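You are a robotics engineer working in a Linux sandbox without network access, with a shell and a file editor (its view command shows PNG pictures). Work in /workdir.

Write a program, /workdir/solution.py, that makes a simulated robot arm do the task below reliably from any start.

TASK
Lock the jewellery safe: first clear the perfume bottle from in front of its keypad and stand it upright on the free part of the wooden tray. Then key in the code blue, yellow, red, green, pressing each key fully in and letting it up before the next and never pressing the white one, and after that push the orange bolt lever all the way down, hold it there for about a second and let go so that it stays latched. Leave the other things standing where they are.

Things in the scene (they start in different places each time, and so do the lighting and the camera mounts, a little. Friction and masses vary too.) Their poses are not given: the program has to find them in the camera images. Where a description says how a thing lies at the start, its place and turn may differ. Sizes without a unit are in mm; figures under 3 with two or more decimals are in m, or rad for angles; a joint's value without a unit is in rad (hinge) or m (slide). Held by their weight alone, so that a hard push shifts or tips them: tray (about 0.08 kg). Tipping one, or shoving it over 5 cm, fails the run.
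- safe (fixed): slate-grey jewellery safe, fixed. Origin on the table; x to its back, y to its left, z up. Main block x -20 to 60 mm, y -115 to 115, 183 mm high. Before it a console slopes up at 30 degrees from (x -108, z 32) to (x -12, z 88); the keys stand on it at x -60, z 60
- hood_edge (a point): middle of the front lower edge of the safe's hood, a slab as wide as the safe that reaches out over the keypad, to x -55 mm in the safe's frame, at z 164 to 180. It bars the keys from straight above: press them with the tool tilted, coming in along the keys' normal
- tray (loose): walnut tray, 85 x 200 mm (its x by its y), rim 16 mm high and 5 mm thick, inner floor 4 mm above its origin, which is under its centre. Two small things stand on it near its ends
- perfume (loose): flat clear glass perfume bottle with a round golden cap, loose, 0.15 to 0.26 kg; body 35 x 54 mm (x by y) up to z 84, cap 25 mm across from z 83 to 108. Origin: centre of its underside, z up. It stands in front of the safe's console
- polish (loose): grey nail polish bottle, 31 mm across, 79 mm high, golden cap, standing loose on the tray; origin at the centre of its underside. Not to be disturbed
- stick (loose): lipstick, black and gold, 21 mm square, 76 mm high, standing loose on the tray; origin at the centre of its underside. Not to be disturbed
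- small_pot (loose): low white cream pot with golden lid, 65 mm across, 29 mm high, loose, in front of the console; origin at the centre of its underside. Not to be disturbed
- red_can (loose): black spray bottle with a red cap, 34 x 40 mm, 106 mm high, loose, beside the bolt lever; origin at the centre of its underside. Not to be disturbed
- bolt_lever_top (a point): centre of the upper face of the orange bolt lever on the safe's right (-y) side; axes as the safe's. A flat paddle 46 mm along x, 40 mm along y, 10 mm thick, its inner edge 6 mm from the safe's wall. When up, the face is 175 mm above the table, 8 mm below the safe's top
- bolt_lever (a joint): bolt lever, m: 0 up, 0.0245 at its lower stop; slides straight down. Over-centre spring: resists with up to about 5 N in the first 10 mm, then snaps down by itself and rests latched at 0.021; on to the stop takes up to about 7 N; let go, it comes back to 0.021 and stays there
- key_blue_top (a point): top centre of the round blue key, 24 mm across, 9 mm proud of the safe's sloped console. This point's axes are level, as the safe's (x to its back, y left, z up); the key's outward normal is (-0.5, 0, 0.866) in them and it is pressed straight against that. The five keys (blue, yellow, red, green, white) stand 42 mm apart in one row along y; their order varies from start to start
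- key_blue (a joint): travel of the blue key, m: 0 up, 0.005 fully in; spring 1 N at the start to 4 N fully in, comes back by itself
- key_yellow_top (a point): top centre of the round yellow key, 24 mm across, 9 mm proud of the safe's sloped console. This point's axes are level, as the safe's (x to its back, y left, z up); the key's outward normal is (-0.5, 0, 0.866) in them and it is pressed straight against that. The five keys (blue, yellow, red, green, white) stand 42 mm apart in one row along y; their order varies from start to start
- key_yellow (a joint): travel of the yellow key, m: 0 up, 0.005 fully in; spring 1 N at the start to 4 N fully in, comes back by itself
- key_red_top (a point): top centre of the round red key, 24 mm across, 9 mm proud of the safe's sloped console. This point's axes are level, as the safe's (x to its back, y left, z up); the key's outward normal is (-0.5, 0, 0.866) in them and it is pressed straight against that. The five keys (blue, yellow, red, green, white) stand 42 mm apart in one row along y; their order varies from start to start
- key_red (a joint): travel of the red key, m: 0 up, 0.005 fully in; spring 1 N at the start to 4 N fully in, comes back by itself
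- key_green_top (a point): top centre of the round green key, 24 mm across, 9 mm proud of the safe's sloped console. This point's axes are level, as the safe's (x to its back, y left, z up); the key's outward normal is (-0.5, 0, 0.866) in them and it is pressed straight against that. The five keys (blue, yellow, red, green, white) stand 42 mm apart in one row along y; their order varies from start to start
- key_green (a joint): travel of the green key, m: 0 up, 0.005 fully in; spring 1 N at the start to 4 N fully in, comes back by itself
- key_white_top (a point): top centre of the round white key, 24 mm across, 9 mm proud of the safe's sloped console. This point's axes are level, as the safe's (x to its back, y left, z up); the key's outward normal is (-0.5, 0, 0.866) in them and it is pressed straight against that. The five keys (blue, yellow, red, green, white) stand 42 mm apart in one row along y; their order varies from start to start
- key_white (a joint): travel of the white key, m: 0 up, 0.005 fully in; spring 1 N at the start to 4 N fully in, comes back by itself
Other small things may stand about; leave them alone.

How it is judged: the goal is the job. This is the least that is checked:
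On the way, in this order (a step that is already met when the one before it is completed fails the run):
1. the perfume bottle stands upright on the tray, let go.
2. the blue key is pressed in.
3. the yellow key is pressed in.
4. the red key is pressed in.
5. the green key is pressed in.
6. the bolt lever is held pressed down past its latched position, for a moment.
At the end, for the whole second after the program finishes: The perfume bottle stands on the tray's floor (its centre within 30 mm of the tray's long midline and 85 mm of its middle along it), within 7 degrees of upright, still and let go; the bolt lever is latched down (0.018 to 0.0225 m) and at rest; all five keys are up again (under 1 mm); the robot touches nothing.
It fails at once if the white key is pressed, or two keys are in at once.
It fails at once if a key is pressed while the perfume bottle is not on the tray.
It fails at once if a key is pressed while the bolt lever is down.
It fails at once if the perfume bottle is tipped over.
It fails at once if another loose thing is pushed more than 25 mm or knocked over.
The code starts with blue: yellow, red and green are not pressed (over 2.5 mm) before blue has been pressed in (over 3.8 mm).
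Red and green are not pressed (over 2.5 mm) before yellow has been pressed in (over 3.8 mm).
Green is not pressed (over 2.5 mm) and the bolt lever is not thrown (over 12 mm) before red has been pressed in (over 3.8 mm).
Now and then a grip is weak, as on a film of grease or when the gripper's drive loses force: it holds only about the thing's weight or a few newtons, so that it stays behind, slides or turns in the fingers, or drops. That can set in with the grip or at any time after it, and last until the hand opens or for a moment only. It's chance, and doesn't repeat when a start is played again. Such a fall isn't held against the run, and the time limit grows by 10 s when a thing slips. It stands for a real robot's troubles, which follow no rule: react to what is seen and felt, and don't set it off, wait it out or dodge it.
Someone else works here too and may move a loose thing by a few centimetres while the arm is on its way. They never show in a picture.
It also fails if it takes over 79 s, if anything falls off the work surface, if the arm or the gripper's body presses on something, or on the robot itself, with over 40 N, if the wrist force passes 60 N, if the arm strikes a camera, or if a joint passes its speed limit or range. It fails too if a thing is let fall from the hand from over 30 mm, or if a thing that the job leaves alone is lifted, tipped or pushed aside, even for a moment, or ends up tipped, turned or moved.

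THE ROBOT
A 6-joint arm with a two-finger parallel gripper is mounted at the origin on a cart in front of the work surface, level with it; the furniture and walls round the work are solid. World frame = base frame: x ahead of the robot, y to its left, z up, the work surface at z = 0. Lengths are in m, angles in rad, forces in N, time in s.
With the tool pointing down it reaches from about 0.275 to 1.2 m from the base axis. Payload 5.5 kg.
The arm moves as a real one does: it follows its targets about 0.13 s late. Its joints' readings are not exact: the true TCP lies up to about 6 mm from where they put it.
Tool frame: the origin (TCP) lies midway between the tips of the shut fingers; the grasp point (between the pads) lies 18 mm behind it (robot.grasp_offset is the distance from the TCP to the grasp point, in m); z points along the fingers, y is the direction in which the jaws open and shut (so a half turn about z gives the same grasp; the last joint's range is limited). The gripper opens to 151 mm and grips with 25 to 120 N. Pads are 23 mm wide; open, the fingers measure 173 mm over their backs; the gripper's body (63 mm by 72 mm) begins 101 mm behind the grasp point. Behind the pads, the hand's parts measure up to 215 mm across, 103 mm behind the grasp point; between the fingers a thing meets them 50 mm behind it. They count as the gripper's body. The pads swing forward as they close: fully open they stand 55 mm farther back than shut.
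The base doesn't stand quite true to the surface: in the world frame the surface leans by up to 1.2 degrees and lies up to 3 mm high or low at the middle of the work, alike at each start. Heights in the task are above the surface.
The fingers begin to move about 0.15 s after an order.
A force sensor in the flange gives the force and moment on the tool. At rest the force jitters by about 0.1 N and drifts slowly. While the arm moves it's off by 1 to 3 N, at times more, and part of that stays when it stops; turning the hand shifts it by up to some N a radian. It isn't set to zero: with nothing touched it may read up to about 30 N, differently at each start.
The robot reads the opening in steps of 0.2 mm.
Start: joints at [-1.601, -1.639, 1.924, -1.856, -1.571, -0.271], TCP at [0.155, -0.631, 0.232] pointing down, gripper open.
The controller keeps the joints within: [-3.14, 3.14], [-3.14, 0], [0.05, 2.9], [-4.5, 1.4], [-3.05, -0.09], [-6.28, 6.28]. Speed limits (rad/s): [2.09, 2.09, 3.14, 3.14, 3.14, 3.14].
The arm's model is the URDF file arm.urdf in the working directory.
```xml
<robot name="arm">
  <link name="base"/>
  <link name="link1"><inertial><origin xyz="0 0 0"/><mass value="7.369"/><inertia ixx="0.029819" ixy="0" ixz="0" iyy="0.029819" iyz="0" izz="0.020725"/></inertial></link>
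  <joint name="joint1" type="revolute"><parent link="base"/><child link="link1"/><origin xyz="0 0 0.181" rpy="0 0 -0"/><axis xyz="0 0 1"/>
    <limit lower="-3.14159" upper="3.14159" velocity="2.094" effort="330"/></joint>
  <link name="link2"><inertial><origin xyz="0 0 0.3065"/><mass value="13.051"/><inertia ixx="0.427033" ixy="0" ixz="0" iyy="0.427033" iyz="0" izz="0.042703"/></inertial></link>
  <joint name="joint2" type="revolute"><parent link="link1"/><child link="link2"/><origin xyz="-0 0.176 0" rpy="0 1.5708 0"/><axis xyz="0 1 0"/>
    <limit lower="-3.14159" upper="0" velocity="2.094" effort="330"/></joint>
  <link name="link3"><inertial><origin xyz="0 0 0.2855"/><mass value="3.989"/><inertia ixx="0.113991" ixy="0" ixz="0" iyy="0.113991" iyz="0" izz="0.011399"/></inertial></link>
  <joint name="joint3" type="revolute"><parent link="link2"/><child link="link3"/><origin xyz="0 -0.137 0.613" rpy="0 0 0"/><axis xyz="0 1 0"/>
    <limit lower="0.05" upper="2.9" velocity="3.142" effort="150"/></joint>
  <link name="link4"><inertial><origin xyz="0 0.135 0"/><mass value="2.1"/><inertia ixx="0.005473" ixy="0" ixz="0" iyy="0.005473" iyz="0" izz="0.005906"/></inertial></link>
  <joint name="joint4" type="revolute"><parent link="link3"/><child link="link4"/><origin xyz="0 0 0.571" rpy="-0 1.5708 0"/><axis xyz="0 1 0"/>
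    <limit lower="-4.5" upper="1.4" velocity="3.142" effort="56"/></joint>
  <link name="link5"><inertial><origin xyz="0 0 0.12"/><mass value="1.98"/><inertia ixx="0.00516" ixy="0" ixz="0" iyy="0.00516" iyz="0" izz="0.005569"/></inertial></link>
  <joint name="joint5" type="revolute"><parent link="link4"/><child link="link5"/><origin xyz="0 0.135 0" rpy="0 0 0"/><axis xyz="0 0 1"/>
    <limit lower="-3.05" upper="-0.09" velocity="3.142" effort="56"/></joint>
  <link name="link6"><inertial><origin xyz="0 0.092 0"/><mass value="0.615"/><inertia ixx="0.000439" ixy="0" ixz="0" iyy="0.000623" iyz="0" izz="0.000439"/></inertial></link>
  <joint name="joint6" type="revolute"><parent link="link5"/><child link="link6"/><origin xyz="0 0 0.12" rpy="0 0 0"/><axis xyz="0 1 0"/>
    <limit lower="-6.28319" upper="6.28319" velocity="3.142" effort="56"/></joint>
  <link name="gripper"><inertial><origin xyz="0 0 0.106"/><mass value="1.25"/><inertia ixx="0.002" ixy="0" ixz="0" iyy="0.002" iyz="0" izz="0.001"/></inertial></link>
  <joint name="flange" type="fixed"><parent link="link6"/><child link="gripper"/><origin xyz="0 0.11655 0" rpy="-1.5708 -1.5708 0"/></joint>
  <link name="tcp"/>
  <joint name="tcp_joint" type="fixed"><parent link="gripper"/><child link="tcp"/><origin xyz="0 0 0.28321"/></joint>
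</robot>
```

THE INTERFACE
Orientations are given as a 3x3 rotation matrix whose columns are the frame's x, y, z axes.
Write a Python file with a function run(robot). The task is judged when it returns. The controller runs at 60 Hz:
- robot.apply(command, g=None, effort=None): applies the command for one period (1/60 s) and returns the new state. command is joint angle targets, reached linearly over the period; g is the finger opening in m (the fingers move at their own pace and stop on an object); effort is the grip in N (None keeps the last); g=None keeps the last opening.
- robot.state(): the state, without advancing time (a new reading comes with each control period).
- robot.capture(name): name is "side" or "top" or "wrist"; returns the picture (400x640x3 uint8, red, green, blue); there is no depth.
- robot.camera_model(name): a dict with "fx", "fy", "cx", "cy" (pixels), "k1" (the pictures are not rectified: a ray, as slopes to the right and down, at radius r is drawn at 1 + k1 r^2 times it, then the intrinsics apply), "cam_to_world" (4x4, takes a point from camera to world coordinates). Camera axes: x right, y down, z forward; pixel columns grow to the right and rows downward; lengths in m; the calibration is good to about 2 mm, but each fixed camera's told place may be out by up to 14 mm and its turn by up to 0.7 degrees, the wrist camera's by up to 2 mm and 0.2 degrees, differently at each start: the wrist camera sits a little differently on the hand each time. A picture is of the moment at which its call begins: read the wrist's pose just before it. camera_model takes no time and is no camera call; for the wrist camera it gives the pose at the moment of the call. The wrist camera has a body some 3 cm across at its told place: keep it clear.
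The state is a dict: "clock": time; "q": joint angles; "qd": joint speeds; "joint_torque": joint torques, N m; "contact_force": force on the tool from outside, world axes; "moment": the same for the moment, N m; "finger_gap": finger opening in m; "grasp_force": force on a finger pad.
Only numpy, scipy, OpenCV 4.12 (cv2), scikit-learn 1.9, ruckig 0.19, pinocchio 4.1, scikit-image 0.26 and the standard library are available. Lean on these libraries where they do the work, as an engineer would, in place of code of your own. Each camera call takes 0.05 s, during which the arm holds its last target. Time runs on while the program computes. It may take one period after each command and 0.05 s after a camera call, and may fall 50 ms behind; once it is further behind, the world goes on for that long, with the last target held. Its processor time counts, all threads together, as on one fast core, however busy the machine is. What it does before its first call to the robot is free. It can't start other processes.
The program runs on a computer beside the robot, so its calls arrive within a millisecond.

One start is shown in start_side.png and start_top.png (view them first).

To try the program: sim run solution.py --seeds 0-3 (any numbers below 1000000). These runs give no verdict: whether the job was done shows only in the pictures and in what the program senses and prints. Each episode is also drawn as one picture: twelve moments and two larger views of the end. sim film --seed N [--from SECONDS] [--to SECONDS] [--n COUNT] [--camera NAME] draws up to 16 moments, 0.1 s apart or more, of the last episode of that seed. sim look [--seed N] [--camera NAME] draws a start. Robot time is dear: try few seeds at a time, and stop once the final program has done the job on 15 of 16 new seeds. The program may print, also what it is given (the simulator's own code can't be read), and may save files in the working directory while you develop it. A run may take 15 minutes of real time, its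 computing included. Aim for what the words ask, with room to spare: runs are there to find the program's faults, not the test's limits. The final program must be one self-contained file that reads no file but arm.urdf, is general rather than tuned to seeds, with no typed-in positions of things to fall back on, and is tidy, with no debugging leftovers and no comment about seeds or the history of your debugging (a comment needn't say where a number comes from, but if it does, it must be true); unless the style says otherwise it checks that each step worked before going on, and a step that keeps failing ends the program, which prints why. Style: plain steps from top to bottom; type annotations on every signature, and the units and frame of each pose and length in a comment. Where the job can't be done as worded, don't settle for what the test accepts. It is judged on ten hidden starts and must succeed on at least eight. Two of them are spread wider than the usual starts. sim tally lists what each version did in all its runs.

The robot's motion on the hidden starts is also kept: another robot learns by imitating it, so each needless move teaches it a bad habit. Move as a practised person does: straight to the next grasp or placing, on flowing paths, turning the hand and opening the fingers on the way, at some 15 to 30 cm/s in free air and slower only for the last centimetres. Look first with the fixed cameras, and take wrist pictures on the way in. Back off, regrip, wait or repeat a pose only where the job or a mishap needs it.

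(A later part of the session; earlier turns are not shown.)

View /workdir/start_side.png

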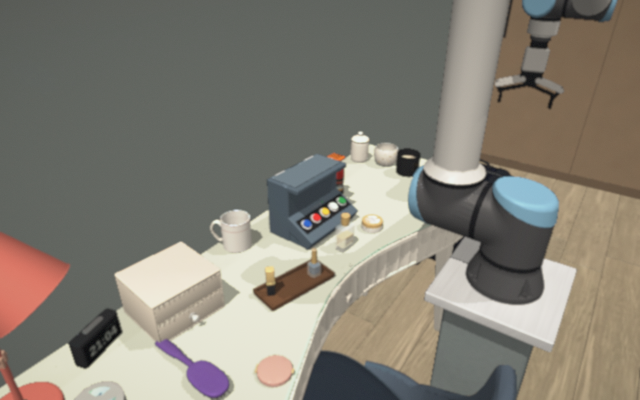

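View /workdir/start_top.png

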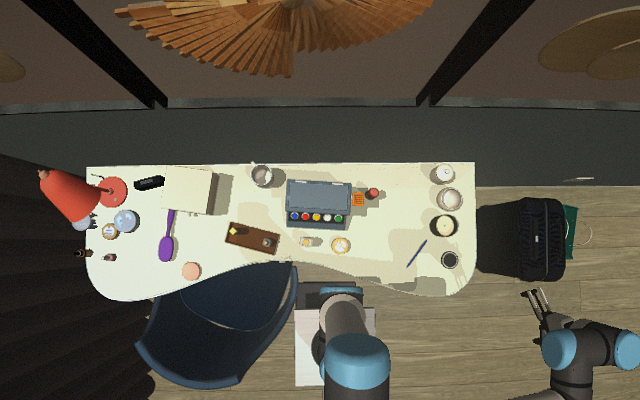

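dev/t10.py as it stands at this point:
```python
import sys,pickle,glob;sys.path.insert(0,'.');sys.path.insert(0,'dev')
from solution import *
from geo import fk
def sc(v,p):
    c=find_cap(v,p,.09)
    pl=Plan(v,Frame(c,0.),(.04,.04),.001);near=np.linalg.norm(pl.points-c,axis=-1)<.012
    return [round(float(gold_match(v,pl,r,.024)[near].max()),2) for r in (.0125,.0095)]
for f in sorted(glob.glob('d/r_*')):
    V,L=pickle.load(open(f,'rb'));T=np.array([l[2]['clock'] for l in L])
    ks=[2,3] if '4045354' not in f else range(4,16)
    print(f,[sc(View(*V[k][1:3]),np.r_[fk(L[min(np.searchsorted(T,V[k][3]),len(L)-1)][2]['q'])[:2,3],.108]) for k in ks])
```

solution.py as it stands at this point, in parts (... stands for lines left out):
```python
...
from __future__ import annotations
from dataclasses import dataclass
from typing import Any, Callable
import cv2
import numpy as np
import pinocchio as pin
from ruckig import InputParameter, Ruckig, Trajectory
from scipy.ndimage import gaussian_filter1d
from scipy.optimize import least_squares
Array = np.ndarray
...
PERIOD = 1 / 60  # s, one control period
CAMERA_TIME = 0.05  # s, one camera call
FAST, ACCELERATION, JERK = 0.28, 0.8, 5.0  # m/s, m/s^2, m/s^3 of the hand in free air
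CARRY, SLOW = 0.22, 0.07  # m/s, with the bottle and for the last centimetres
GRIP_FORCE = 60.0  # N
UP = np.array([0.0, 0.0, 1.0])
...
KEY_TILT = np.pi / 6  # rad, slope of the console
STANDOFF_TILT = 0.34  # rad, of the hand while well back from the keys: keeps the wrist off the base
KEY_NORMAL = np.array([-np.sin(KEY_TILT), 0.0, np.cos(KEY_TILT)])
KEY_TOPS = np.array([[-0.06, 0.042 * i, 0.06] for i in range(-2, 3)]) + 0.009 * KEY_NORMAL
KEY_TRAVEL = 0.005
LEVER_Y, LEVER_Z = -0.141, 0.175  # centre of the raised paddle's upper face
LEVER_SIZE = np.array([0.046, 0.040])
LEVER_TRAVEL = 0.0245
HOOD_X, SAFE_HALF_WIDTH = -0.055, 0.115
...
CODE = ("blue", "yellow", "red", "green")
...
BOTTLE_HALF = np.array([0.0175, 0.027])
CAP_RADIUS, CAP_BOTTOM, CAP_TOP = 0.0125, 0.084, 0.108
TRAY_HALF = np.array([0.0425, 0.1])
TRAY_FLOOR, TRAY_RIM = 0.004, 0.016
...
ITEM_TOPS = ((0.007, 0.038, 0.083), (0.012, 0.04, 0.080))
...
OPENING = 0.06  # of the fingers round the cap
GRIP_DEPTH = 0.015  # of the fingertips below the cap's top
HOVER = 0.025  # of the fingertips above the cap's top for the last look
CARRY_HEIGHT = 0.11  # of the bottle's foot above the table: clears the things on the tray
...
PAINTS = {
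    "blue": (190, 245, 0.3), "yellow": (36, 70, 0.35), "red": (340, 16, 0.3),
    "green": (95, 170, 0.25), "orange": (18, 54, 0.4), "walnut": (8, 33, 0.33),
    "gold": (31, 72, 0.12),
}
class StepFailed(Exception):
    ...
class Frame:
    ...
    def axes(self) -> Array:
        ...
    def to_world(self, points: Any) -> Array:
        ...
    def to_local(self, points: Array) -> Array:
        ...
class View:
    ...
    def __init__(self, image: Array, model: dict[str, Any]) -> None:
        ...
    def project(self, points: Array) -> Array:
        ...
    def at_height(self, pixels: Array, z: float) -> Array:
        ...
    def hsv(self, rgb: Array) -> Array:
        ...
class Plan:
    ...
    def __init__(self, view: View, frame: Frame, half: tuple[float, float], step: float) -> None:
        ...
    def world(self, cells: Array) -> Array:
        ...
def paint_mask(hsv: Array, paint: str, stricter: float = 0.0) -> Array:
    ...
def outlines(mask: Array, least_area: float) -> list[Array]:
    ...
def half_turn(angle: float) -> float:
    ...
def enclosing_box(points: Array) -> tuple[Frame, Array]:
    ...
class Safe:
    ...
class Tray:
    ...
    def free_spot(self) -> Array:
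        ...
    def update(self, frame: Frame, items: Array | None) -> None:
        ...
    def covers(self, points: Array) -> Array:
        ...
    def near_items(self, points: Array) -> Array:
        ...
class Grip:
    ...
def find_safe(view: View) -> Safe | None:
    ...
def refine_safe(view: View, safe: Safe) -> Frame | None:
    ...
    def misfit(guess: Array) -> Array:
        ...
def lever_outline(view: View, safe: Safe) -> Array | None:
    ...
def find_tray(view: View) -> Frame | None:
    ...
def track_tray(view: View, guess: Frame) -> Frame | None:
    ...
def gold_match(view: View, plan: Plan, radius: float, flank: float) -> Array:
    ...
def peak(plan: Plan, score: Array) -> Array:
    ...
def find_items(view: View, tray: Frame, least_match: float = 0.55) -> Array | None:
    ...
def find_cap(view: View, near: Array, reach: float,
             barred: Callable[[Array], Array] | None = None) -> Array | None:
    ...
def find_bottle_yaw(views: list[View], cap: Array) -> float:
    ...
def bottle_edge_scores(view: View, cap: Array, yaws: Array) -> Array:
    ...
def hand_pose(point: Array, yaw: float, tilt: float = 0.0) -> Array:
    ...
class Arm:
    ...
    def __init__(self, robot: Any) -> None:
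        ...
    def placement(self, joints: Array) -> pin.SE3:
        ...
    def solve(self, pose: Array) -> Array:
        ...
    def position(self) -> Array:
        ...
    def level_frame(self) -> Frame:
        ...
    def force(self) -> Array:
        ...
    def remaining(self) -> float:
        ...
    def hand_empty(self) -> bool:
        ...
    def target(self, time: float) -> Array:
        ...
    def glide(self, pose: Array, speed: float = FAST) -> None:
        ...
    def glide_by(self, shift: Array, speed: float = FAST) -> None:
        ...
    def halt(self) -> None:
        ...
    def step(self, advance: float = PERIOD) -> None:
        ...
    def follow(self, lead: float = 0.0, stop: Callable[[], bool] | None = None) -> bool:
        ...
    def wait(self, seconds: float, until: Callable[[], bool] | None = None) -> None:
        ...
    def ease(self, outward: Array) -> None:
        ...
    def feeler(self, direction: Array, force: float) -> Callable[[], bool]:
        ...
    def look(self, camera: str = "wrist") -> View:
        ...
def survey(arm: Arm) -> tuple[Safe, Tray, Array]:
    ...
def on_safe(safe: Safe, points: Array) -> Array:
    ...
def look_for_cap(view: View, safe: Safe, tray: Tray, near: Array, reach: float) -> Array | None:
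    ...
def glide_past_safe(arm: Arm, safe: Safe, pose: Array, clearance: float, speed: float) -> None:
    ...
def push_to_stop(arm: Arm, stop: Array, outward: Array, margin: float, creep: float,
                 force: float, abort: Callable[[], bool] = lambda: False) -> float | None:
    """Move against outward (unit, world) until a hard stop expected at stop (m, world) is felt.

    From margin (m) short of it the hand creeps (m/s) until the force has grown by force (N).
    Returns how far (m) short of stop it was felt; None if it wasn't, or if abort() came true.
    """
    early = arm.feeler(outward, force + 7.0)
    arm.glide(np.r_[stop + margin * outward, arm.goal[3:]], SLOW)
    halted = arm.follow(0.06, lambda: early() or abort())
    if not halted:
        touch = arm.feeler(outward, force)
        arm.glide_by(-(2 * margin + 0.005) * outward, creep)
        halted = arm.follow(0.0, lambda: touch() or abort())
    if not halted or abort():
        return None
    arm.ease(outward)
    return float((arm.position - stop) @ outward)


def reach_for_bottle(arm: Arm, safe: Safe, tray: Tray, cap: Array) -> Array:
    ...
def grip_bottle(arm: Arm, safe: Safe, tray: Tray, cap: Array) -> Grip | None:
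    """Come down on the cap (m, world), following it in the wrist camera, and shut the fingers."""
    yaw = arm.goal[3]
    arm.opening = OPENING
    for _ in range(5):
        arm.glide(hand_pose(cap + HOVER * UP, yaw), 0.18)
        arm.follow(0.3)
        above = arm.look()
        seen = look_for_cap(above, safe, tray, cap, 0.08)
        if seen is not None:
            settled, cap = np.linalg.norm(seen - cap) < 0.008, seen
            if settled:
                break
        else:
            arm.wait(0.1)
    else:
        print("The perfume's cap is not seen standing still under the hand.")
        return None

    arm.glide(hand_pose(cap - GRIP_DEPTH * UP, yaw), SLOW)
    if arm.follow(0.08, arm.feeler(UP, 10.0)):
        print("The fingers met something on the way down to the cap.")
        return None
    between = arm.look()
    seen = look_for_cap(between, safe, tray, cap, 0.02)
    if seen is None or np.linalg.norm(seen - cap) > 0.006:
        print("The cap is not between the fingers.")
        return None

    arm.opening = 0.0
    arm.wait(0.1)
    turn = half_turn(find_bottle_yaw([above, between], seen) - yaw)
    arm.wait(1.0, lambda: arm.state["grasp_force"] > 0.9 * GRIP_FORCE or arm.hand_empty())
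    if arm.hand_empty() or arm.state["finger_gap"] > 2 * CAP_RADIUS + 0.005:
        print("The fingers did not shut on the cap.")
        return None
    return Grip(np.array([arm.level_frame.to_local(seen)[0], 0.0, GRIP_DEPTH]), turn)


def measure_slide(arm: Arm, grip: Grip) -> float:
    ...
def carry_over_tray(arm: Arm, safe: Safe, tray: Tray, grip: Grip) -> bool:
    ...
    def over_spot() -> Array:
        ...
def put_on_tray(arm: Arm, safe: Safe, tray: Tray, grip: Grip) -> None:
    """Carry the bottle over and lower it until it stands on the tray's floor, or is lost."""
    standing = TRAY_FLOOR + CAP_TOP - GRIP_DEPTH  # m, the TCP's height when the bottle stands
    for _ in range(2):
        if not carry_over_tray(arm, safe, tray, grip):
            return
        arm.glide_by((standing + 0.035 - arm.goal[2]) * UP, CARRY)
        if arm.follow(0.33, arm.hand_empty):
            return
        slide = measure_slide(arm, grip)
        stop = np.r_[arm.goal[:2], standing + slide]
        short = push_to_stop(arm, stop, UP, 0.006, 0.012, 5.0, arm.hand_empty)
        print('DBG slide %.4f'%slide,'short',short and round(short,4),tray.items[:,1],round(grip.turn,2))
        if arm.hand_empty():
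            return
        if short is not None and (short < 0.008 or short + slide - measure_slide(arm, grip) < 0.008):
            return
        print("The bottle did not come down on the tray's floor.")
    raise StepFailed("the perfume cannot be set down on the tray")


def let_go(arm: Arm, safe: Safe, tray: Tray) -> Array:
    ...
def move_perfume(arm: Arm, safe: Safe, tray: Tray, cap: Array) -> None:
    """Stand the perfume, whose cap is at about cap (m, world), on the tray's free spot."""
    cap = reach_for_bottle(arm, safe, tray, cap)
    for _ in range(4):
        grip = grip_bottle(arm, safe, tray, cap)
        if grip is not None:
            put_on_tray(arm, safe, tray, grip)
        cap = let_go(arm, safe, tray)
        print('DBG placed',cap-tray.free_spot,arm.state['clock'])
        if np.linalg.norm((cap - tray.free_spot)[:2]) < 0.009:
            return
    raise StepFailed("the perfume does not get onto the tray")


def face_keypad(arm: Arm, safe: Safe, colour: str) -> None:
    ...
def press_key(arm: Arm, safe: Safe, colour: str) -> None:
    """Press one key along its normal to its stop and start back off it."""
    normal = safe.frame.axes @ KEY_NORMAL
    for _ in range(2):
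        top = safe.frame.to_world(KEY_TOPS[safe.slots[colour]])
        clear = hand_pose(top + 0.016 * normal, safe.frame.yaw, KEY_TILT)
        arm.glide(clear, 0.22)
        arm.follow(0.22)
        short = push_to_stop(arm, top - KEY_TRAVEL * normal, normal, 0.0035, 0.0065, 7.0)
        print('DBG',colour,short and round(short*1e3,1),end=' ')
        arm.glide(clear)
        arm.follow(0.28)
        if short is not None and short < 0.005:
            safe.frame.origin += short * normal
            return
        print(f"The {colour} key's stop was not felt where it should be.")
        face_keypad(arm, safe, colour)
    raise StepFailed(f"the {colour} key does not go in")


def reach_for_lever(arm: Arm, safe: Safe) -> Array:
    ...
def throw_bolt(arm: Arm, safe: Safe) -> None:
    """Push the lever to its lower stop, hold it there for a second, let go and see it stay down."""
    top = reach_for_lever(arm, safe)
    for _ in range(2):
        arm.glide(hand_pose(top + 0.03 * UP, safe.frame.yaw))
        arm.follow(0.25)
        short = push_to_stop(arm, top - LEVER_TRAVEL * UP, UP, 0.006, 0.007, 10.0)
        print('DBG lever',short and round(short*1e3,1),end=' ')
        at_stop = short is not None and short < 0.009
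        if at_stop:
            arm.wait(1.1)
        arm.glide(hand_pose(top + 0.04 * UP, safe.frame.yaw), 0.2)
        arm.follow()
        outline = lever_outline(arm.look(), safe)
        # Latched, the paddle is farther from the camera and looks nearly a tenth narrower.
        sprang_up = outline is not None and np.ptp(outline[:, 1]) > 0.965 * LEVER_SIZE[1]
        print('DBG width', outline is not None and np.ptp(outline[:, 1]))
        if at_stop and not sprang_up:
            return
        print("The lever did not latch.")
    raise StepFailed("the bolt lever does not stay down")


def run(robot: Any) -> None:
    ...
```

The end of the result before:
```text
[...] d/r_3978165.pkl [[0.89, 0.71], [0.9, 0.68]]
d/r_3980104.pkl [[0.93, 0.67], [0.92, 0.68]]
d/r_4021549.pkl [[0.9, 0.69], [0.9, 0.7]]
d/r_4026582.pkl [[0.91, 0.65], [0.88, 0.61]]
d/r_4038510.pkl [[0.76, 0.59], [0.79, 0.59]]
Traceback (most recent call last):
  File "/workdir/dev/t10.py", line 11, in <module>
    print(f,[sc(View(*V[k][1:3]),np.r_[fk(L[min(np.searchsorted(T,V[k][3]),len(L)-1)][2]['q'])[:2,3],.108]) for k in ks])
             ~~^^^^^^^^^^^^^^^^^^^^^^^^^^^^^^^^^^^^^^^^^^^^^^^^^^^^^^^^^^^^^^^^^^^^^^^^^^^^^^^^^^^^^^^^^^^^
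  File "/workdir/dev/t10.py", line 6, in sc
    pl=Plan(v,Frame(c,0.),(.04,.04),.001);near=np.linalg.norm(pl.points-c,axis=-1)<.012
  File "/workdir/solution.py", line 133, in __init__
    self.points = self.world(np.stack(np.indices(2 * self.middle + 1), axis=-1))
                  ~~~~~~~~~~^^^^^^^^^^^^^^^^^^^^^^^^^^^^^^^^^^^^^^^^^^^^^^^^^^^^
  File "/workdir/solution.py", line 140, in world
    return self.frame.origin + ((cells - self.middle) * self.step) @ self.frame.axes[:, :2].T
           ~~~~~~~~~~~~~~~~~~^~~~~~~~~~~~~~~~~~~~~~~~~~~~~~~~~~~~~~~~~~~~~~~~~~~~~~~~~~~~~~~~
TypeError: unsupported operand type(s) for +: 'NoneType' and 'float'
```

```bash
cd /workdir; sed -i 's/^    pl=Plan/    if c is None: return None\n    pl=Plan/' dev/t10.py; python dev/t10.py | tail -11
```

```text
d/r_4045354.pkl [None, None, [0.7, 0.69], [0.7, 0.69], [0.64, 0.68], [0.68, 0.66], [0.71, 0.67], [0.63, 0.67], [0.67, 0.66], [0.71, 0.66], [0.63, 0.67], [0.68, 0.67]]
d/r_4052326.pkl [[0.89, 0.71], [0.88, 0.71]]
d/r_4079533.pkl [[0.88, 0.73], [0.87, 0.71]]
d/r_4116359.pkl [[0.81, 0.74], [0.85, 0.75]]
d/r_4122312.pkl [[0.9, 0.69], [0.89, 0.67]]
d/r_4189742.pkl [[0.85, 0.71], [0.85, 0.68]]
d/r_4245454.pkl [[0.87, 0.73], [0.89, 0.73]]
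d/r_4316840.pkl [[0.9, 0.69], [0.9, 0.7]]
d/r_4345005.pkl [[0.92, 0.68], [0.91, 0.69]]
d/r_4370413.pkl [[0.92, 0.69], [0.91, 0.68]]
d/r_4374311.pkl [[0.9, 0.69], [0.89, 0.71]]
```

```bash
cd /workdir; python - <<'E'
s=open('solution.py').read()
s='\n'.join(l for l in s.split('\n') if 'DBG' not in l)
s=s.replace('''    if arm.hand_empty() or arm.state["finger_gap"] > 2 * CAP_RADIUS + 0.005:
        print("The fingers did not shut on the cap.")
        return None
''','''    if arm.hand_empty():
        raise StepFailed("the fingers shut above the cap, so the perfume is lying down")
    if arm.state["finger_gap"] > 2 * CAP_RADIUS + 0.005 or arm.state["grasp_force"] < GRIP_FORCE / 2:
        print("The fingers have no firm hold of the cap.")
        return None
''')
s=s.replace("-(2 * margin + 0.005) * outward","-(margin + 0.025) * outward")
s=s.replace("short < 0.005:","abs(short) < 0.0045:").replace("short < 0.009\n","abs(short) < 0.009\n")
s=s.replace('''        if np.linalg.norm((cap - tray.free_spot)[:2]) < 0.009:
''','''        miss = np.linalg.norm((cap - tray.free_spot)[:2])  # m
        if miss < 0.009:
            print(f"The perfume stands on the tray, {miss * 1000:.0f} mm from the free spot's middle.")
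''').replace('''            safe.frame.origin += short * normal
''','''            print(f"The {colour} key went in to its stop, {short * 1000:+.1f} mm from where expected.")
            safe.frame.origin += short * normal
''').replace('''        if at_stop and not sprang_up:
''','''        if at_stop and not sprang_up:
            print(f"The lever was held at its stop, {short * 1000:+.1f} mm from where expected.")
''')
open('solution.py','w').write(s)
E
cat solution.py; awk 'length>100{print FILENAME": "FNR": "length}' solution.py
```

```text
"""Lock the jewellery safe: perfume onto the tray, key in the code, throw the bolt.

Lengths are in m, angles in rad, forces in N, times in s. Positions are in the world (base)
frame unless a comment names another. A hand pose is (x, y, z of the TCP, yaw, tilt): yaw is the
heading of the tool's x axis (the camera's side), tilt leans the fingers from straight down
towards that heading.
"""
from __future__ import annotations

from dataclasses import dataclass
from typing import Any, Callable

import cv2
import numpy as np
import pinocchio as pin
from ruckig import InputParameter, Ruckig, Trajectory
from scipy.ndimage import gaussian_filter1d
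from scipy.optimize import least_squares

Array = np.ndarray
cv2.setNumThreads(1)

PERIOD = 1 / 60  # s, one control period
CAMERA_TIME = 0.05  # s, one camera call
FAST, ACCELERATION, JERK = 0.28, 0.8, 5.0  # m/s, m/s^2, m/s^3 of the hand in free air
CARRY, SLOW = 0.22, 0.07  # m/s, with the bottle and for the last centimetres
GRIP_FORCE = 60.0  # N
UP = np.array([0.0, 0.0, 1.0])

# The safe; m, in the safe's frame.
KEY_TILT = np.pi / 6  # rad, slope of the console
STANDOFF_TILT = 0.34  # rad, of the hand while well back from the keys: keeps the wrist off the base
KEY_NORMAL = np.array([-np.sin(KEY_TILT), 0.0, np.cos(KEY_TILT)])
KEY_TOPS = np.array([[-0.06, 0.042 * i, 0.06] for i in range(-2, 3)]) + 0.009 * KEY_NORMAL
KEY_TRAVEL = 0.005
LEVER_Y, LEVER_Z = -0.141, 0.175  # centre of the raised paddle's upper face
LEVER_SIZE = np.array([0.046, 0.040])
LEVER_TRAVEL = 0.0245
HOOD_X, SAFE_HALF_WIDTH = -0.055, 0.115
CODE = ("blue", "yellow", "red", "green")

# The loose things; m, each in its own frame.
BOTTLE_HALF = np.array([0.0175, 0.027])
CAP_RADIUS, CAP_BOTTOM, CAP_TOP = 0.0125, 0.084, 0.108
TRAY_HALF = np.array([0.0425, 0.1])
TRAY_FLOOR, TRAY_RIM = 0.004, 0.016
# Golden tops of the polish and the lipstick: radius, flank height, height above the table.
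ITEM_TOPS = ((0.007, 0.038, 0.083), (0.012, 0.04, 0.080))

# How the bottle is handled; m.
OPENING = 0.06  # of the fingers round the cap
GRIP_DEPTH = 0.015  # of the fingertips below the cap's top
HOVER = 0.025  # of the fingertips above the cap's top for the last look
CARRY_HEIGHT = 0.11  # of the bottle's foot above the table: clears the things on the tray

# Hue range (degrees) and least saturation of each paint.
PAINTS = {
    "blue": (190, 245, 0.3), "yellow": (36, 70, 0.35), "red": (340, 16, 0.3),
    "green": (95, 170, 0.25), "orange": (18, 54, 0.4), "walnut": (8, 33, 0.33),
    "gold": (31, 72, 0.12),
}


class StepFailed(Exception):
    """A step of the job could not be done; the message says why."""


# ------------------------------------------------------------------ geometry and pictures

@dataclass
class Frame:
    """A level frame: origin (m, world) and yaw (rad, about world z)."""
    origin: Array
    yaw: float

    @property
    def axes(self) -> Array:
        return pin.rpy.rpyToMatrix(0.0, 0.0, float(self.yaw))

    def to_world(self, points: Any) -> Array:
        return self.origin + np.asarray(points) @ self.axes.T

    def to_local(self, points: Array) -> Array:
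        return (points - self.origin) @ self.axes


class View:
    """One picture with the camera's calibration and pose at that moment."""

    def __init__(self, image: Array, model: dict[str, Any]) -> None:
        self.image = image
        self.focal = np.array([model["fx"], model["fy"]])  # pixels
        self.centre = np.array([model["cx"], model["cy"]])  # pixels
        self.k1 = model["k1"]
        self.axes = model["cam_to_world"][:3, :3]
        self.eye = model["cam_to_world"][:3, 3]  # m, world
        pixels = image[::8, ::8].reshape(-1, 3).astype(np.float32)
        brightness = pixels.sum(axis=1)
        # The pale table top is the brightest large surface: it serves as white.
        self.white = np.median(pixels[brightness >= np.percentile(brightness, 85)], axis=0)

    def project(self, points: Array) -> Array:
        """World points (m) to pixels."""
        local = (points - self.eye) @ self.axes
        slope = local[..., :2] / np.maximum(local[..., 2:], 1e-3)
        radius2 = np.minimum(slope[..., :1] ** 2 + slope[..., 1:] ** 2, 1.5)
        return slope * (1 + self.k1 * radius2) * self.focal + self.centre

    def at_height(self, pixels: Array, z: float) -> Array:
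        """World points (m) at which the pixels' rays meet the level plane at height z (m)."""
        drawn = slope = (pixels - self.centre) / self.focal
        for _ in range(6):
            slope = drawn / (1 + self.k1 * (slope ** 2).sum(axis=-1, keepdims=True))
        rays = np.concatenate([slope, np.ones_like(slope[..., :1])], axis=-1) @ self.axes.T
        return self.eye + rays * (z - self.eye[2]) / rays[..., 2:]

    def hsv(self, rgb: Array) -> Array:
        """Hue (degrees) of this view's pixels, and saturation and value against the table's."""
        smooth = cv2.GaussianBlur(rgb.astype(np.float32), (3, 3), 0.6)
        hsv = cv2.cvtColor(smooth / self.white, cv2.COLOR_RGB2HSV)
        hsv[..., 0] = cv2.cvtColor(smooth, cv2.COLOR_RGB2HSV)[..., 0]
        return hsv


class Plan:
    """A view redrawn as a map of a frame's xy plane; rows run along its x, columns along its y."""

    def __init__(self, view: View, frame: Frame, half: tuple[float, float], step: float) -> None:
        # half: reach from the frame's origin, step: size of a cell; both m
        self.frame, self.step = frame, step
        self.middle = np.round(np.array(half) / step).astype(int)
        self.points = self.world(np.stack(np.indices(2 * self.middle + 1), axis=-1))
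        pixels = view.project(self.points).astype(np.float32)
        self.rgb = cv2.remap(view.image, pixels, None, cv2.INTER_LINEAR)
        self.hsv = view.hsv(self.rgb)

    def world(self, cells: Array) -> Array:
        """Cells (row, column) to world points (m)."""
        return self.frame.origin + ((cells - self.middle) * self.step) @ self.frame.axes[:, :2].T


def paint_mask(hsv: Array, paint: str, stricter: float = 0.0) -> Array:
    """1 where the picture shows the paint; stricter is added to its least saturation."""
    low, high, saturation = PAINTS[paint]
    saturation += stricter
    hue = hsv[..., 0]
    in_range = (hue >= low) & (hue <= high) if low < high else (hue >= low) | (hue <= high)
    return (in_range & (hsv[..., 1] > saturation) & (hsv[..., 2] > 0.17)).astype(np.uint8)


def outlines(mask: Array, least_area: float) -> list[Array]:
    """Outlines (column, row) of the mask's blobs of over least_area cells, largest first."""
    found = cv2.findContours(mask, cv2.RETR_EXTERNAL, cv2.CHAIN_APPROX_SIMPLE)[0]
    large = [outline[:, 0] for outline in found if cv2.contourArea(outline) > least_area]
    return sorted(large, key=cv2.contourArea, reverse=True)


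def half_turn(angle: float) -> float:
    """The angle (rad) folded into -pi/2 .. pi/2, for shapes alike after a half turn."""
    return (angle + np.pi / 2) % np.pi - np.pi / 2


def enclosing_box(points: Array) -> tuple[Frame, Array]:
    """Smallest level rectangle round world points: its frame (y along it) and its sides (m)."""
    centre, sides, degrees = cv2.minAreaRect(points[:, :2].astype(np.float32))
    yaw = np.radians(degrees) + (np.pi / 2 if sides[0] > sides[1] else 0.0)
    return Frame(np.array([*centre, 0.0]), half_turn(yaw)), np.sort(sides)


# ------------------------------------------------------------------ finding things

@dataclass
class Safe:
    frame: Frame
    lever_x: float  # m, safe frame
    slots: dict[str, int]  # colour -> row of KEY_TOPS


@dataclass
class Tray:
    frame: Frame
    items: Array  # m, tray frame: where the two small things stand, one row each

    @property
    def free_spot(self) -> Array:
        """The point of the floor (m, world) on the long midline, midway between the two things."""
        return self.frame.to_world([0.0, self.items[:, 1].mean(), TRAY_FLOOR])

    def update(self, frame: Frame, items: Array | None) -> None:
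        """Take in a new sighting; a thing's places are averaged unless it has clearly been moved."""
        self.frame = frame
        if items is not None:
            moved = np.linalg.norm(items - self.items, axis=1, keepdims=True) > 0.012
            self.items = np.where(moved, items, (items + self.items) / 2)

    def covers(self, points: Array) -> Array:
        return (np.abs(self.frame.to_local(points)[..., :2]) < TRAY_HALF).all(axis=-1)

    def near_items(self, points: Array) -> Array:
        offsets = self.frame.to_local(points)[..., None, :2] - self.items[:, :2]
        return np.linalg.norm(offsets, axis=-1).min(axis=-1) < 0.026


@dataclass
class Grip:
    """How the bottle sits in the hand when gripped."""
    offset: Array  # m, from the TCP to the cap's top centre, in the hand's level frame
    turn: float  # rad, the bottle's yaw less the hand's


def find_safe(view: View) -> Safe | None:
    """From above: swing the key row round each orange blob until it lies on the four colours."""
    hsv = view.hsv(view.image)
    paints = [cv2.GaussianBlur(paint_mask(hsv, c).astype(np.float32), (0, 0), 1.5) for c in CODE]
    orange = paint_mask(hsv, "orange") * (hsv[..., 2] > 0.45)
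    orange = cv2.morphologyEx(orange, cv2.MORPH_CLOSE, np.ones((3, 3), np.uint8))
    _, _, stats, centres = cv2.connectedComponentsWithStats(orange)
    yaws = np.radians(np.arange(-70.0, 71.0))
    turns = np.array([Frame(np.zeros(3), yaw).axes.T for yaw in yaws])
    best, best_score = None, 1.0
    for centre in centres[(stats[:, 4] > 60) & (stats[:, 4] < 300)]:
        lever = view.at_height(centre, LEVER_Z)
        for lever_x in np.arange(-0.02, 0.04, 0.003):
            offset = np.array([lever_x, LEVER_Y, LEVER_Z])
            pixels = view.project(lever + (KEY_TOPS - offset) @ turns).astype(np.float32)
            seen = np.array([cv2.remap(paint, pixels, None, cv2.INTER_LINEAR) for paint in paints])
            scores = seen.max(axis=2).sum(axis=0)
            k = scores.argmax()
            slots = dict(zip(CODE, seen[:, k].argmax(axis=1)))
            if scores[k] > best_score and len(set(slots.values())) == len(CODE):
                frame = Frame(lever - offset @ turns[k], yaws[k])
                best, best_score = Safe(frame, lever_x, slots), scores[k]
    return best


def refine_safe(view: View, safe: Safe) -> Frame | None:
    """From close by: fit the safe's frame to the centres of the four coloured keys."""
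    plan = Plan(view, Frame(safe.frame.to_world(KEY_TOPS[2]), safe.frame.yaw), (0.05, 0.135), 0.001)
    pixels = []
    for colour in CODE:
        blobs = outlines(paint_mask(plan.hsv, colour), 250)
        discs = [blob for blob in blobs if cv2.minEnclosingCircle(blob)[1] < 18]
        if not discs:
            return None
        moments = cv2.moments(cv2.convexHull(discs[0]))
        cell = np.array([moments["m01"], moments["m10"]]) / moments["m00"]
        pixels.append(view.project(plan.world(cell)))
    # A key's coloured flank shows too, so its blob is centred a little below its top.
    model = KEY_TOPS[[safe.slots[colour] for colour in CODE]] - 0.003 * KEY_NORMAL

    def misfit(guess: Array) -> Array:
        return (view.project(Frame(guess[:3], guess[3]).to_world(model)) - pixels).ravel()

    fit = least_squares(misfit, np.r_[safe.frame.origin, safe.frame.yaw], method="lm")
    if np.abs(fit.fun).max() > 3.0 or abs(fit.x[2]) > 0.02:
        return None
    return Frame(fit.x[:3], fit.x[3])


def lever_outline(view: View, safe: Safe) -> Array | None:
    """The orange paddle's outline (m, safe frame), taken to lie at the raised paddle's height."""
    middle = Frame(safe.frame.to_world([safe.lever_x, LEVER_Y, LEVER_Z]), safe.frame.yaw)
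    plan = Plan(view, middle, (0.045, 0.04), 0.0005)
    orange = cv2.morphologyEx(paint_mask(plan.hsv, "orange"), cv2.MORPH_CLOSE, np.ones((9, 1)))
    blobs = outlines(orange, 1000)
    return safe.frame.to_local(plan.world(blobs[0][:, ::-1])) if blobs else None


def find_tray(view: View) -> Frame | None:
    """From above: the walnut blob nearest to the tray's size, refined by its edges."""
    hsv = view.hsv(view.image)
    best, best_error = None, 0.03  # m
    for stricter in (-0.1, 0.0, 0.1):  # glare pales the tray; a wooden floor may lie behind it
        mask = paint_mask(hsv, "walnut", stricter)
        mask = cv2.morphologyEx(mask, cv2.MORPH_OPEN, np.ones((3, 3), np.uint8))
        for outline in outlines(mask, 300):
            frame, sides = enclosing_box(view.at_height(outline, TRAY_RIM))
            error = np.abs(sides - 2 * TRAY_HALF).max()
            if error < best_error:
                best, best_error = frame, error
    return None if best is None else track_tray(view, best)


def track_tray(view: View, guess: Frame) -> Frame | None:
    """The tray within 6 cm and 24 degrees of guess, by its four edges; parts may be hidden."""
    step = 0.00125  # m
    rim = Frame(np.r_[guess.origin[:2], TRAY_RIM], guess.yaw)
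    plan = Plan(view, rim, tuple(TRAY_HALF + 0.065), step)
    rgb = cv2.GaussianBlur(plan.rgb.astype(np.float32), (0, 0), 0.8) + 10.0
    redness = np.maximum(np.log(rgb[..., 0] / rgb[..., 1]), 0.05)  # much the same in shade and light
    rows, columns = np.round(TRAY_HALF / step).astype(int)
    turns, scores = np.arange(-24.0, 25.0, 2.0), []  # degrees
    for turn in turns:
        warp = cv2.getRotationMatrix2D(plan.middle[::-1].astype(float), -turn, 1.0)
        turned = cv2.warpAffine(redness, warp, redness.shape[::-1], borderValue=0.05)
        down = np.tanh((np.roll(turned, 2, axis=0) - np.roll(turned, -2, axis=0)) / 0.15)
        right = np.tanh((np.roll(turned, 2, axis=1) - np.roll(turned, -2, axis=1)) / 0.15)
        long_edges = cv2.blur(down, (2 * columns + 1, 1))[:, columns:-columns]
        short_edges = cv2.blur(right, (1, 2 * rows + 1))[rows:-rows]
        scores.append(0.3 * (long_edges[2 * rows:] - long_edges[:-2 * rows])
                      + 0.2 * (short_edges[:, 2 * columns:] - short_edges[:, :-2 * columns]))
    scores = np.array(scores)
    if scores.max() < 0.45:
        return None
    summit = np.argwhere(scores > 0.95 * scores.max()).mean(axis=0)
    yaw = guess.yaw + np.radians(np.interp(summit[0], range(len(turns)), turns))
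    shift = (summit[1:] + [rows, columns] - plan.middle) * step
    return Frame(Frame(guess.origin, yaw).to_world([*shift, 0.0]), yaw)


def gold_match(view: View, plan: Plan, radius: float, flank: float) -> Array:
    """How well an upright golden cylinder (radius, flank height: m) fits with its top at each cell."""
    # Its outline in the plan is its top, smeared towards the camera by its flank.
    eye = plan.frame.to_local(view.eye)
    trail = eye[:2] * flank / (eye[2] + flank)
    size = round((radius + np.linalg.norm(trail) + 0.006) / plan.step)
    grid = np.stack(np.indices((2 * size + 1, 2 * size + 1)) - size, axis=-1) * plan.step
    along = np.clip(grid @ trail / max(trail @ trail, 1e-9), 0.0, 1.0)
< truncated lines 319-498 >
...True
        return False

    def wait(self, seconds: float, until: Callable[[], bool] | None = None) -> None:
        for _ in range(round(seconds / PERIOD)):
            self.step()
            if until is not None and until():
                return

    def ease(self, outward: Array) -> None:
        """After a touch, take back the target's lead over the hand along outward (unit, world)."""
        self.goal[:3] += outward * ((self.position - self.goal[:3]) @ outward - 0.0003)

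    def feeler(self, direction: Array, force: float) -> Callable[[], bool]:
        """A test for whether the force along direction has grown by force (N) from now."""
        zero = self.force
        return lambda: (self.forces[-1] - zero) @ direction > force

    def look(self, camera: str = "wrist") -> View:
        """Take a picture. The target runs a little ahead first, so the hand glides through it."""
        moving = self.remaining > 0
        if moving:
            self.step(PERIOD + CAMERA_TIME / 2)
        model = self.robot.camera_model(camera)
        view = View(self.robot.capture(camera), model)
        self.time += CAMERA_TIME / 2 * moving
        return view


# ------------------------------------------------------------------ the job

def survey(arm: Arm) -> tuple[Safe, Tray, Array]:
    """Find the safe, the tray and the perfume's cap (m, world) with the overhead camera."""
    for _ in range(3):
        view = arm.look("top")
        safe, frame = find_safe(view), find_tray(view)
        items = None if frame is None else find_items(view, frame, 0.15)
        if safe is None or items is None:
            continue
        tray = Tray(frame, items)
        cap = find_cap(view, safe.frame.to_world([-0.17, 0.0, CAP_TOP]), 0.14,
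                       lambda points: on_safe(safe, points) | tray.covers(points))
        if cap is not None:
            return safe, tray, cap
    raise StepFailed("the overhead camera does not show the safe, the tray and the perfume")


def on_safe(safe: Safe, points: Array) -> Array:
    """Which world points (m) lie over the safe or its console."""
    local = safe.frame.to_local(points)
    return (local[..., 0] > -0.112) & (np.abs(local[..., 1]) < SAFE_HALF_WIDTH)


def look_for_cap(view: View, safe: Safe, tray: Tray, near: Array, reach: float) -> Array | None:
    """The cap of the standing bottle (m, world) within reach (m) of near."""
    near = np.r_[near[:2], CAP_TOP + TRAY_FLOOR * tray.covers(near)]
    return find_cap(view, near, reach, lambda p: on_safe(safe, p) | tray.near_items(p))


def glide_past_safe(arm: Arm, safe: Safe, pose: Array, clearance: float, speed: float) -> None:
    """Glide to pose, bending the path to stay clearance (m) off the hood's front corners."""
    start, end = safe.frame.to_local(arm.goal[:3]), safe.frame.to_local(pose[:3])
    for side in (-1, 1):
        corner_y = side * (SAFE_HALF_WIDTH + clearance / 2)
        if (start[1] - corner_y) * (end[1] - corner_y) < 0:
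            share = (corner_y - start[1]) / (end[1] - start[1])
            excess = start[0] + share * (end[0] - start[0]) - (HOOD_X - clearance)
            if excess > 0.005:
                via = arm.goal + share * (pose - arm.goal)
                via[:3] -= excess * safe.frame.axes[:, 0]
                arm.glide(via, speed)
                arm.follow(0.45)
                break
    arm.glide(pose, speed)


def push_to_stop(arm: Arm, stop: Array, outward: Array, margin: float, creep: float,
                 force: float, abort: Callable[[], bool] = lambda: False) -> float | None:
    """Move against outward (unit, world) until a hard stop expected at stop (m, world) is felt.

    From margin (m) short of it the hand creeps (m/s) until the force has grown by force (N).
    Returns how far (m) short of stop it was felt; None if it wasn't, or if abort() came true.
    """
    early = arm.feeler(outward, force + 7.0)
    arm.glide(np.r_[stop + margin * outward, arm.goal[3:]], SLOW)
    halted = arm.follow(0.06, lambda: early() or abort())
    if not halted:
        touch = arm.feeler(outward, force)
        arm.glide_by(-(margin + 0.025) * outward, creep)
        halted = arm.follow(0.0, lambda: touch() or abort())
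    if not halted or abort():
        return None
    arm.ease(outward)
    return float((arm.position - stop) @ outward)


def reach_for_bottle(arm: Arm, safe: Safe, tray: Tray, cap: Array) -> Array:
    """Swing over to above the cap (m, world); returns its place as the wrist camera sees it."""
    arm.opening = OPENING
    arm.glide(hand_pose(cap + 0.1 * UP, safe.frame.yaw))
    arm.follow(0.55)
    seen = look_for_cap(arm.look(), safe, tray, cap, 0.08)
    if seen is None:
        return cap
    if np.linalg.norm(seen - cap) < 0.033:  # the overhead camera's error, shared by all it saw
        tray.frame.origin += seen - cap
    return seen


def grip_bottle(arm: Arm, safe: Safe, tray: Tray, cap: Array) -> Grip | None:
    """Come down on the cap (m, world), following it in the wrist camera, and shut the fingers."""
    yaw = arm.goal[3]
    arm.opening = OPENING
    for _ in range(5):
        arm.glide(hand_pose(cap + HOVER * UP, yaw), 0.18)
        arm.follow(0.3)
        above = arm.look()
        seen = look_for_cap(above, safe, tray, cap, 0.08)
        if seen is not None:
            settled, cap = np.linalg.norm(seen - cap) < 0.008, seen
            if settled:
                break
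        else:
            arm.wait(0.1)
    else:
        print("The perfume's cap is not seen standing still under the hand.")
        return None

    arm.glide(hand_pose(cap - GRIP_DEPTH * UP, yaw), SLOW)
    if arm.follow(0.08, arm.feeler(UP, 10.0)):
        print("The fingers met something on the way down to the cap.")
        return None
    between = arm.look()
    seen = look_for_cap(between, safe, tray, cap, 0.02)
    if seen is None or np.linalg.norm(seen - cap) > 0.006:
        print("The cap is not between the fingers.")
        return None

    arm.opening = 0.0
    arm.wait(0.1)
    turn = half_turn(find_bottle_yaw([above, between], seen) - yaw)
    arm.wait(1.0, lambda: arm.state["grasp_force"] > 0.9 * GRIP_FORCE or arm.hand_empty())
    if arm.hand_empty():
        raise StepFailed("the fingers shut above the cap, so the perfume is lying down")
    if arm.state["finger_gap"] > 2 * CAP_RADIUS + 0.005 or arm.state["grasp_force"] < GRIP_FORCE / 2:
        print("The fingers have no firm hold of the cap.")
        return None
    return Grip(np.array([arm.level_frame.to_local(seen)[0], 0.0, GRIP_DEPTH]), turn)


def measure_slide(arm: Arm, grip: Grip) -> float:
    """How far (m) the cap has slid down in the fingers, by its shift in the wrist picture."""
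    view = arm.look()
    hand = arm.level_frame
    expected = hand.to_world(grip.offset)
    seen = find_cap(view, expected, 0.015)
    if seen is None:
        return 0.0
    eye, drift = hand.to_local(view.eye), hand.to_local(seen)[0] - grip.offset[0]
    return float(np.clip(drift * (eye[2] - GRIP_DEPTH) / (eye[0] - grip.offset[0] - drift), 0, 0.02))


def carry_over_tray(arm: Arm, safe: Safe, tray: Tray, grip: Grip) -> bool:
    """Lift the bottle and line it up above the tray's free spot. False if it is lost on the way."""
    height = CARRY_HEIGHT + CAP_TOP - GRIP_DEPTH  # m, of the TCP

    def over_spot() -> Array:
        yaw = arm.goal[3] + half_turn(tray.frame.yaw - grip.turn - arm.goal[3])
        spot = Frame(np.r_[tray.free_spot[:2], height], yaw)
        return hand_pose(spot.to_world([-grip.offset[0], 0.0, 0.0]), yaw)

    arm.glide_by((height - arm.goal[2]) * UP, CARRY)
    if arm.follow(0.55, arm.hand_empty):
        return False
    glide_past_safe(arm, safe, over_spot(), 0.065, CARRY)

    # Correct the aim on the way in, until a look from close by agrees with it.
    seen = False
    for lead in (0.65, 0.3, 0.15, 0.0):
        if arm.follow(lead, arm.hand_empty):
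            return False
        view = arm.look()
        frame = track_tray(view, tray.frame)
        if frame is not None:
            aim, seen = tray.free_spot, True
            tray.update(frame, find_items(view, frame))
            arm.glide(over_spot())
            if lead < 0.5 and np.linalg.norm(tray.free_spot - aim) < 0.008:
                break
    if not seen:
        raise StepFailed("the wrist camera does not show the tray")
    return True


def put_on_tray(arm: Arm, safe: Safe, tray: Tray, grip: Grip) -> None:
    """Carry the bottle over and lower it until it stands on the tray's floor, or is lost."""
    standing = TRAY_FLOOR + CAP_TOP - GRIP_DEPTH  # m, the TCP's height when the bottle stands
    for _ in range(2):
        if not carry_over_tray(arm, safe, tray, grip):
            return
        arm.glide_by((standing + 0.035 - arm.goal[2]) * UP, CARRY)
        if arm.follow(0.33, arm.hand_empty):
            return
        slide = measure_slide(arm, grip)
        stop = np.r_[arm.goal[:2], standing + slide]
        short = push_to_stop(arm, stop, UP, 0.006, 0.012, 5.0, arm.hand_empty)
        if arm.hand_empty():
            return
        if short is not None and (short < 0.008 or short + slide - measure_slide(arm, grip) < 0.008):
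            return
        print("The bottle did not come down on the tray's floor.")
    raise StepFailed("the perfume cannot be set down on the tray")


def let_go(arm: Arm, safe: Safe, tray: Tray) -> Array:
    """Open the fingers, rise clear of the cap and return where the cap stands (m, world)."""
    lost = arm.hand_empty()
    arm.opening = OPENING
    arm.wait(1.0, lambda: arm.state["finger_gap"] > 2 * CAP_RADIUS + 0.004)
    arm.glide_by(max(CAP_TOP + 0.05 - arm.goal[2], 0.0) * UP)
    if lost:
        print("The bottle slipped from the fingers.")
        arm.wait(0.5)  # for it to stop rocking
    arm.follow(0.3)
    for camera, reach in (("wrist", 0.09), ("wrist", 0.15), ("side", 0.15)):
        cap = look_for_cap(arm.look(camera), safe, tray, arm.position, reach)
        if cap is not None:
            return cap
    raise StepFailed("the perfume is no longer seen standing")


def move_perfume(arm: Arm, safe: Safe, tray: Tray, cap: Array) -> None:
    """Stand the perfume, whose cap is at about cap (m, world), on the tray's free spot."""
    cap = reach_for_bottle(arm, safe, tray, cap)
    for _ in range(4):
        grip = grip_bottle(arm, safe, tray, cap)
        if grip is not None:
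            put_on_tray(arm, safe, tray, grip)
        cap = let_go(arm, safe, tray)
        miss = np.linalg.norm((cap - tray.free_spot)[:2])  # m
        if miss < 0.009:
            print(f"The perfume stands on the tray, {miss * 1000:.0f} mm from the free spot's middle.")
            return
    raise StepFailed("the perfume does not get onto the tray")


def face_keypad(arm: Arm, safe: Safe, colour: str) -> None:
    """Go to before the key of that colour, shutting the fingers, and measure the keypad."""
    before = safe.frame.to_world(KEY_TOPS[safe.slots[colour]] + 0.11 * KEY_NORMAL)
    glide_past_safe(arm, safe, hand_pose(before, safe.frame.yaw, STANDOFF_TILT), 0.04, FAST)
    arm.wait(0.15)
    arm.opening = 0.0
    for lead in (0.33, 0.15, 0.0, 0.0):
        arm.follow(lead)
        frame = refine_safe(arm.look(), safe)
        if frame is not None:
            safe.frame = frame
            return
    raise StepFailed("the wrist camera does not show the four coloured keys")


def press_key(arm: Arm, safe: Safe, colour: str) -> None:
    """Press one key along its normal to its stop and start back off it."""
    normal = safe.frame.axes @ KEY_NORMAL
    for _ in range(2):
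        top = safe.frame.to_world(KEY_TOPS[safe.slots[colour]])
        clear = hand_pose(top + 0.016 * normal, safe.frame.yaw, KEY_TILT)
        arm.glide(clear, 0.22)
        arm.follow(0.22)
        short = push_to_stop(arm, top - KEY_TRAVEL * normal, normal, 0.0035, 0.0065, 7.0)
        arm.glide(clear)
        arm.follow(0.28)
        if short is not None and abs(short) < 0.0045:
            print(f"The {colour} key went in to its stop, {short * 1000:+.1f} mm from where expected.")
            safe.frame.origin += short * normal
            return
        print(f"The {colour} key's stop was not felt where it should be.")
        face_keypad(arm, safe, colour)
    raise StepFailed(f"the {colour} key does not go in")


def reach_for_lever(arm: Arm, safe: Safe) -> Array:
    """Come out from under the hood to above the lever; returns the point to press (m, world)."""
    here = safe.frame.to_local(arm.goal[:3])
    out = safe.frame.to_world([HOOD_X - 0.055, 0.8 * here[1] + 0.2 * LEVER_Y, LEVER_Z + 0.035])
    arm.glide(hand_pose(out, safe.frame.yaw, STANDOFF_TILT))
    arm.follow(0.4)
    lever = np.array([safe.lever_x, LEVER_Y, LEVER_Z])  # m, safe frame
    arm.glide(hand_pose(safe.frame.to_world(lever + 0.035 * UP), safe.frame.yaw))
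    arm.follow(0.55)
    outline = lever_outline(arm.look(), safe)
    if outline is not None and np.abs(np.ptp(outline[:, :2], axis=0) - LEVER_SIZE).max() < 0.008:
        lever = (outline.min(axis=0) + outline.max(axis=0)) / 2
    # Press a little outboard of the middle, to keep the fingers off the safe's wall.
    return safe.frame.to_world(lever - [0.0, 0.003, 0.0])


def throw_bolt(arm: Arm, safe: Safe) -> None:
    """Push the lever to its lower stop, hold it there for a second, let go and see it stay down."""
    top = reach_for_lever(arm, safe)
    for _ in range(2):
        arm.glide(hand_pose(top + 0.03 * UP, safe.frame.yaw))
        arm.follow(0.25)
        short = push_to_stop(arm, top - LEVER_TRAVEL * UP, UP, 0.006, 0.007, 10.0)
        at_stop = short is not None and abs(short) < 0.009
        if at_stop:
            arm.wait(1.1)
        arm.glide(hand_pose(top + 0.04 * UP, safe.frame.yaw), 0.2)
        arm.follow()
        outline = lever_outline(arm.look(), safe)
        # Latched, the paddle is farther from the camera and looks nearly a tenth narrower.
        sprang_up = outline is not None and np.ptp(outline[:, 1]) > 0.965 * LEVER_SIZE[1]
        if at_stop and not sprang_up:
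            print(f"The lever was held at its stop, {short * 1000:+.1f} mm from where expected.")
            return
        print("The lever did not latch.")
    raise StepFailed("the bolt lever does not stay down")


def run(robot: Any) -> None:
    arm = Arm(robot)
    try:
        safe, tray, cap = survey(arm)
        move_perfume(arm, safe, tray, cap)
        face_keypad(arm, safe, CODE[0])
        for colour in CODE:
            press_key(arm, safe, colour)
        throw_bolt(arm, safe)
    except StepFailed as failure:
        arm.follow()
        print(f"Stopped: {failure}.")
    else:
        print("The perfume is on the tray, the code is in and the bolt is latched.")
solution.py: 190: 101
solution.py: 290: 101
solution.py: 312: 103
solution.py: 321: 101
solution.py: 493: 101
solution.py: 642: 101
solution.py: 657: 101
solution.py: 706: 101
solution.py: 739: 103
solution.py: 771: 103
```

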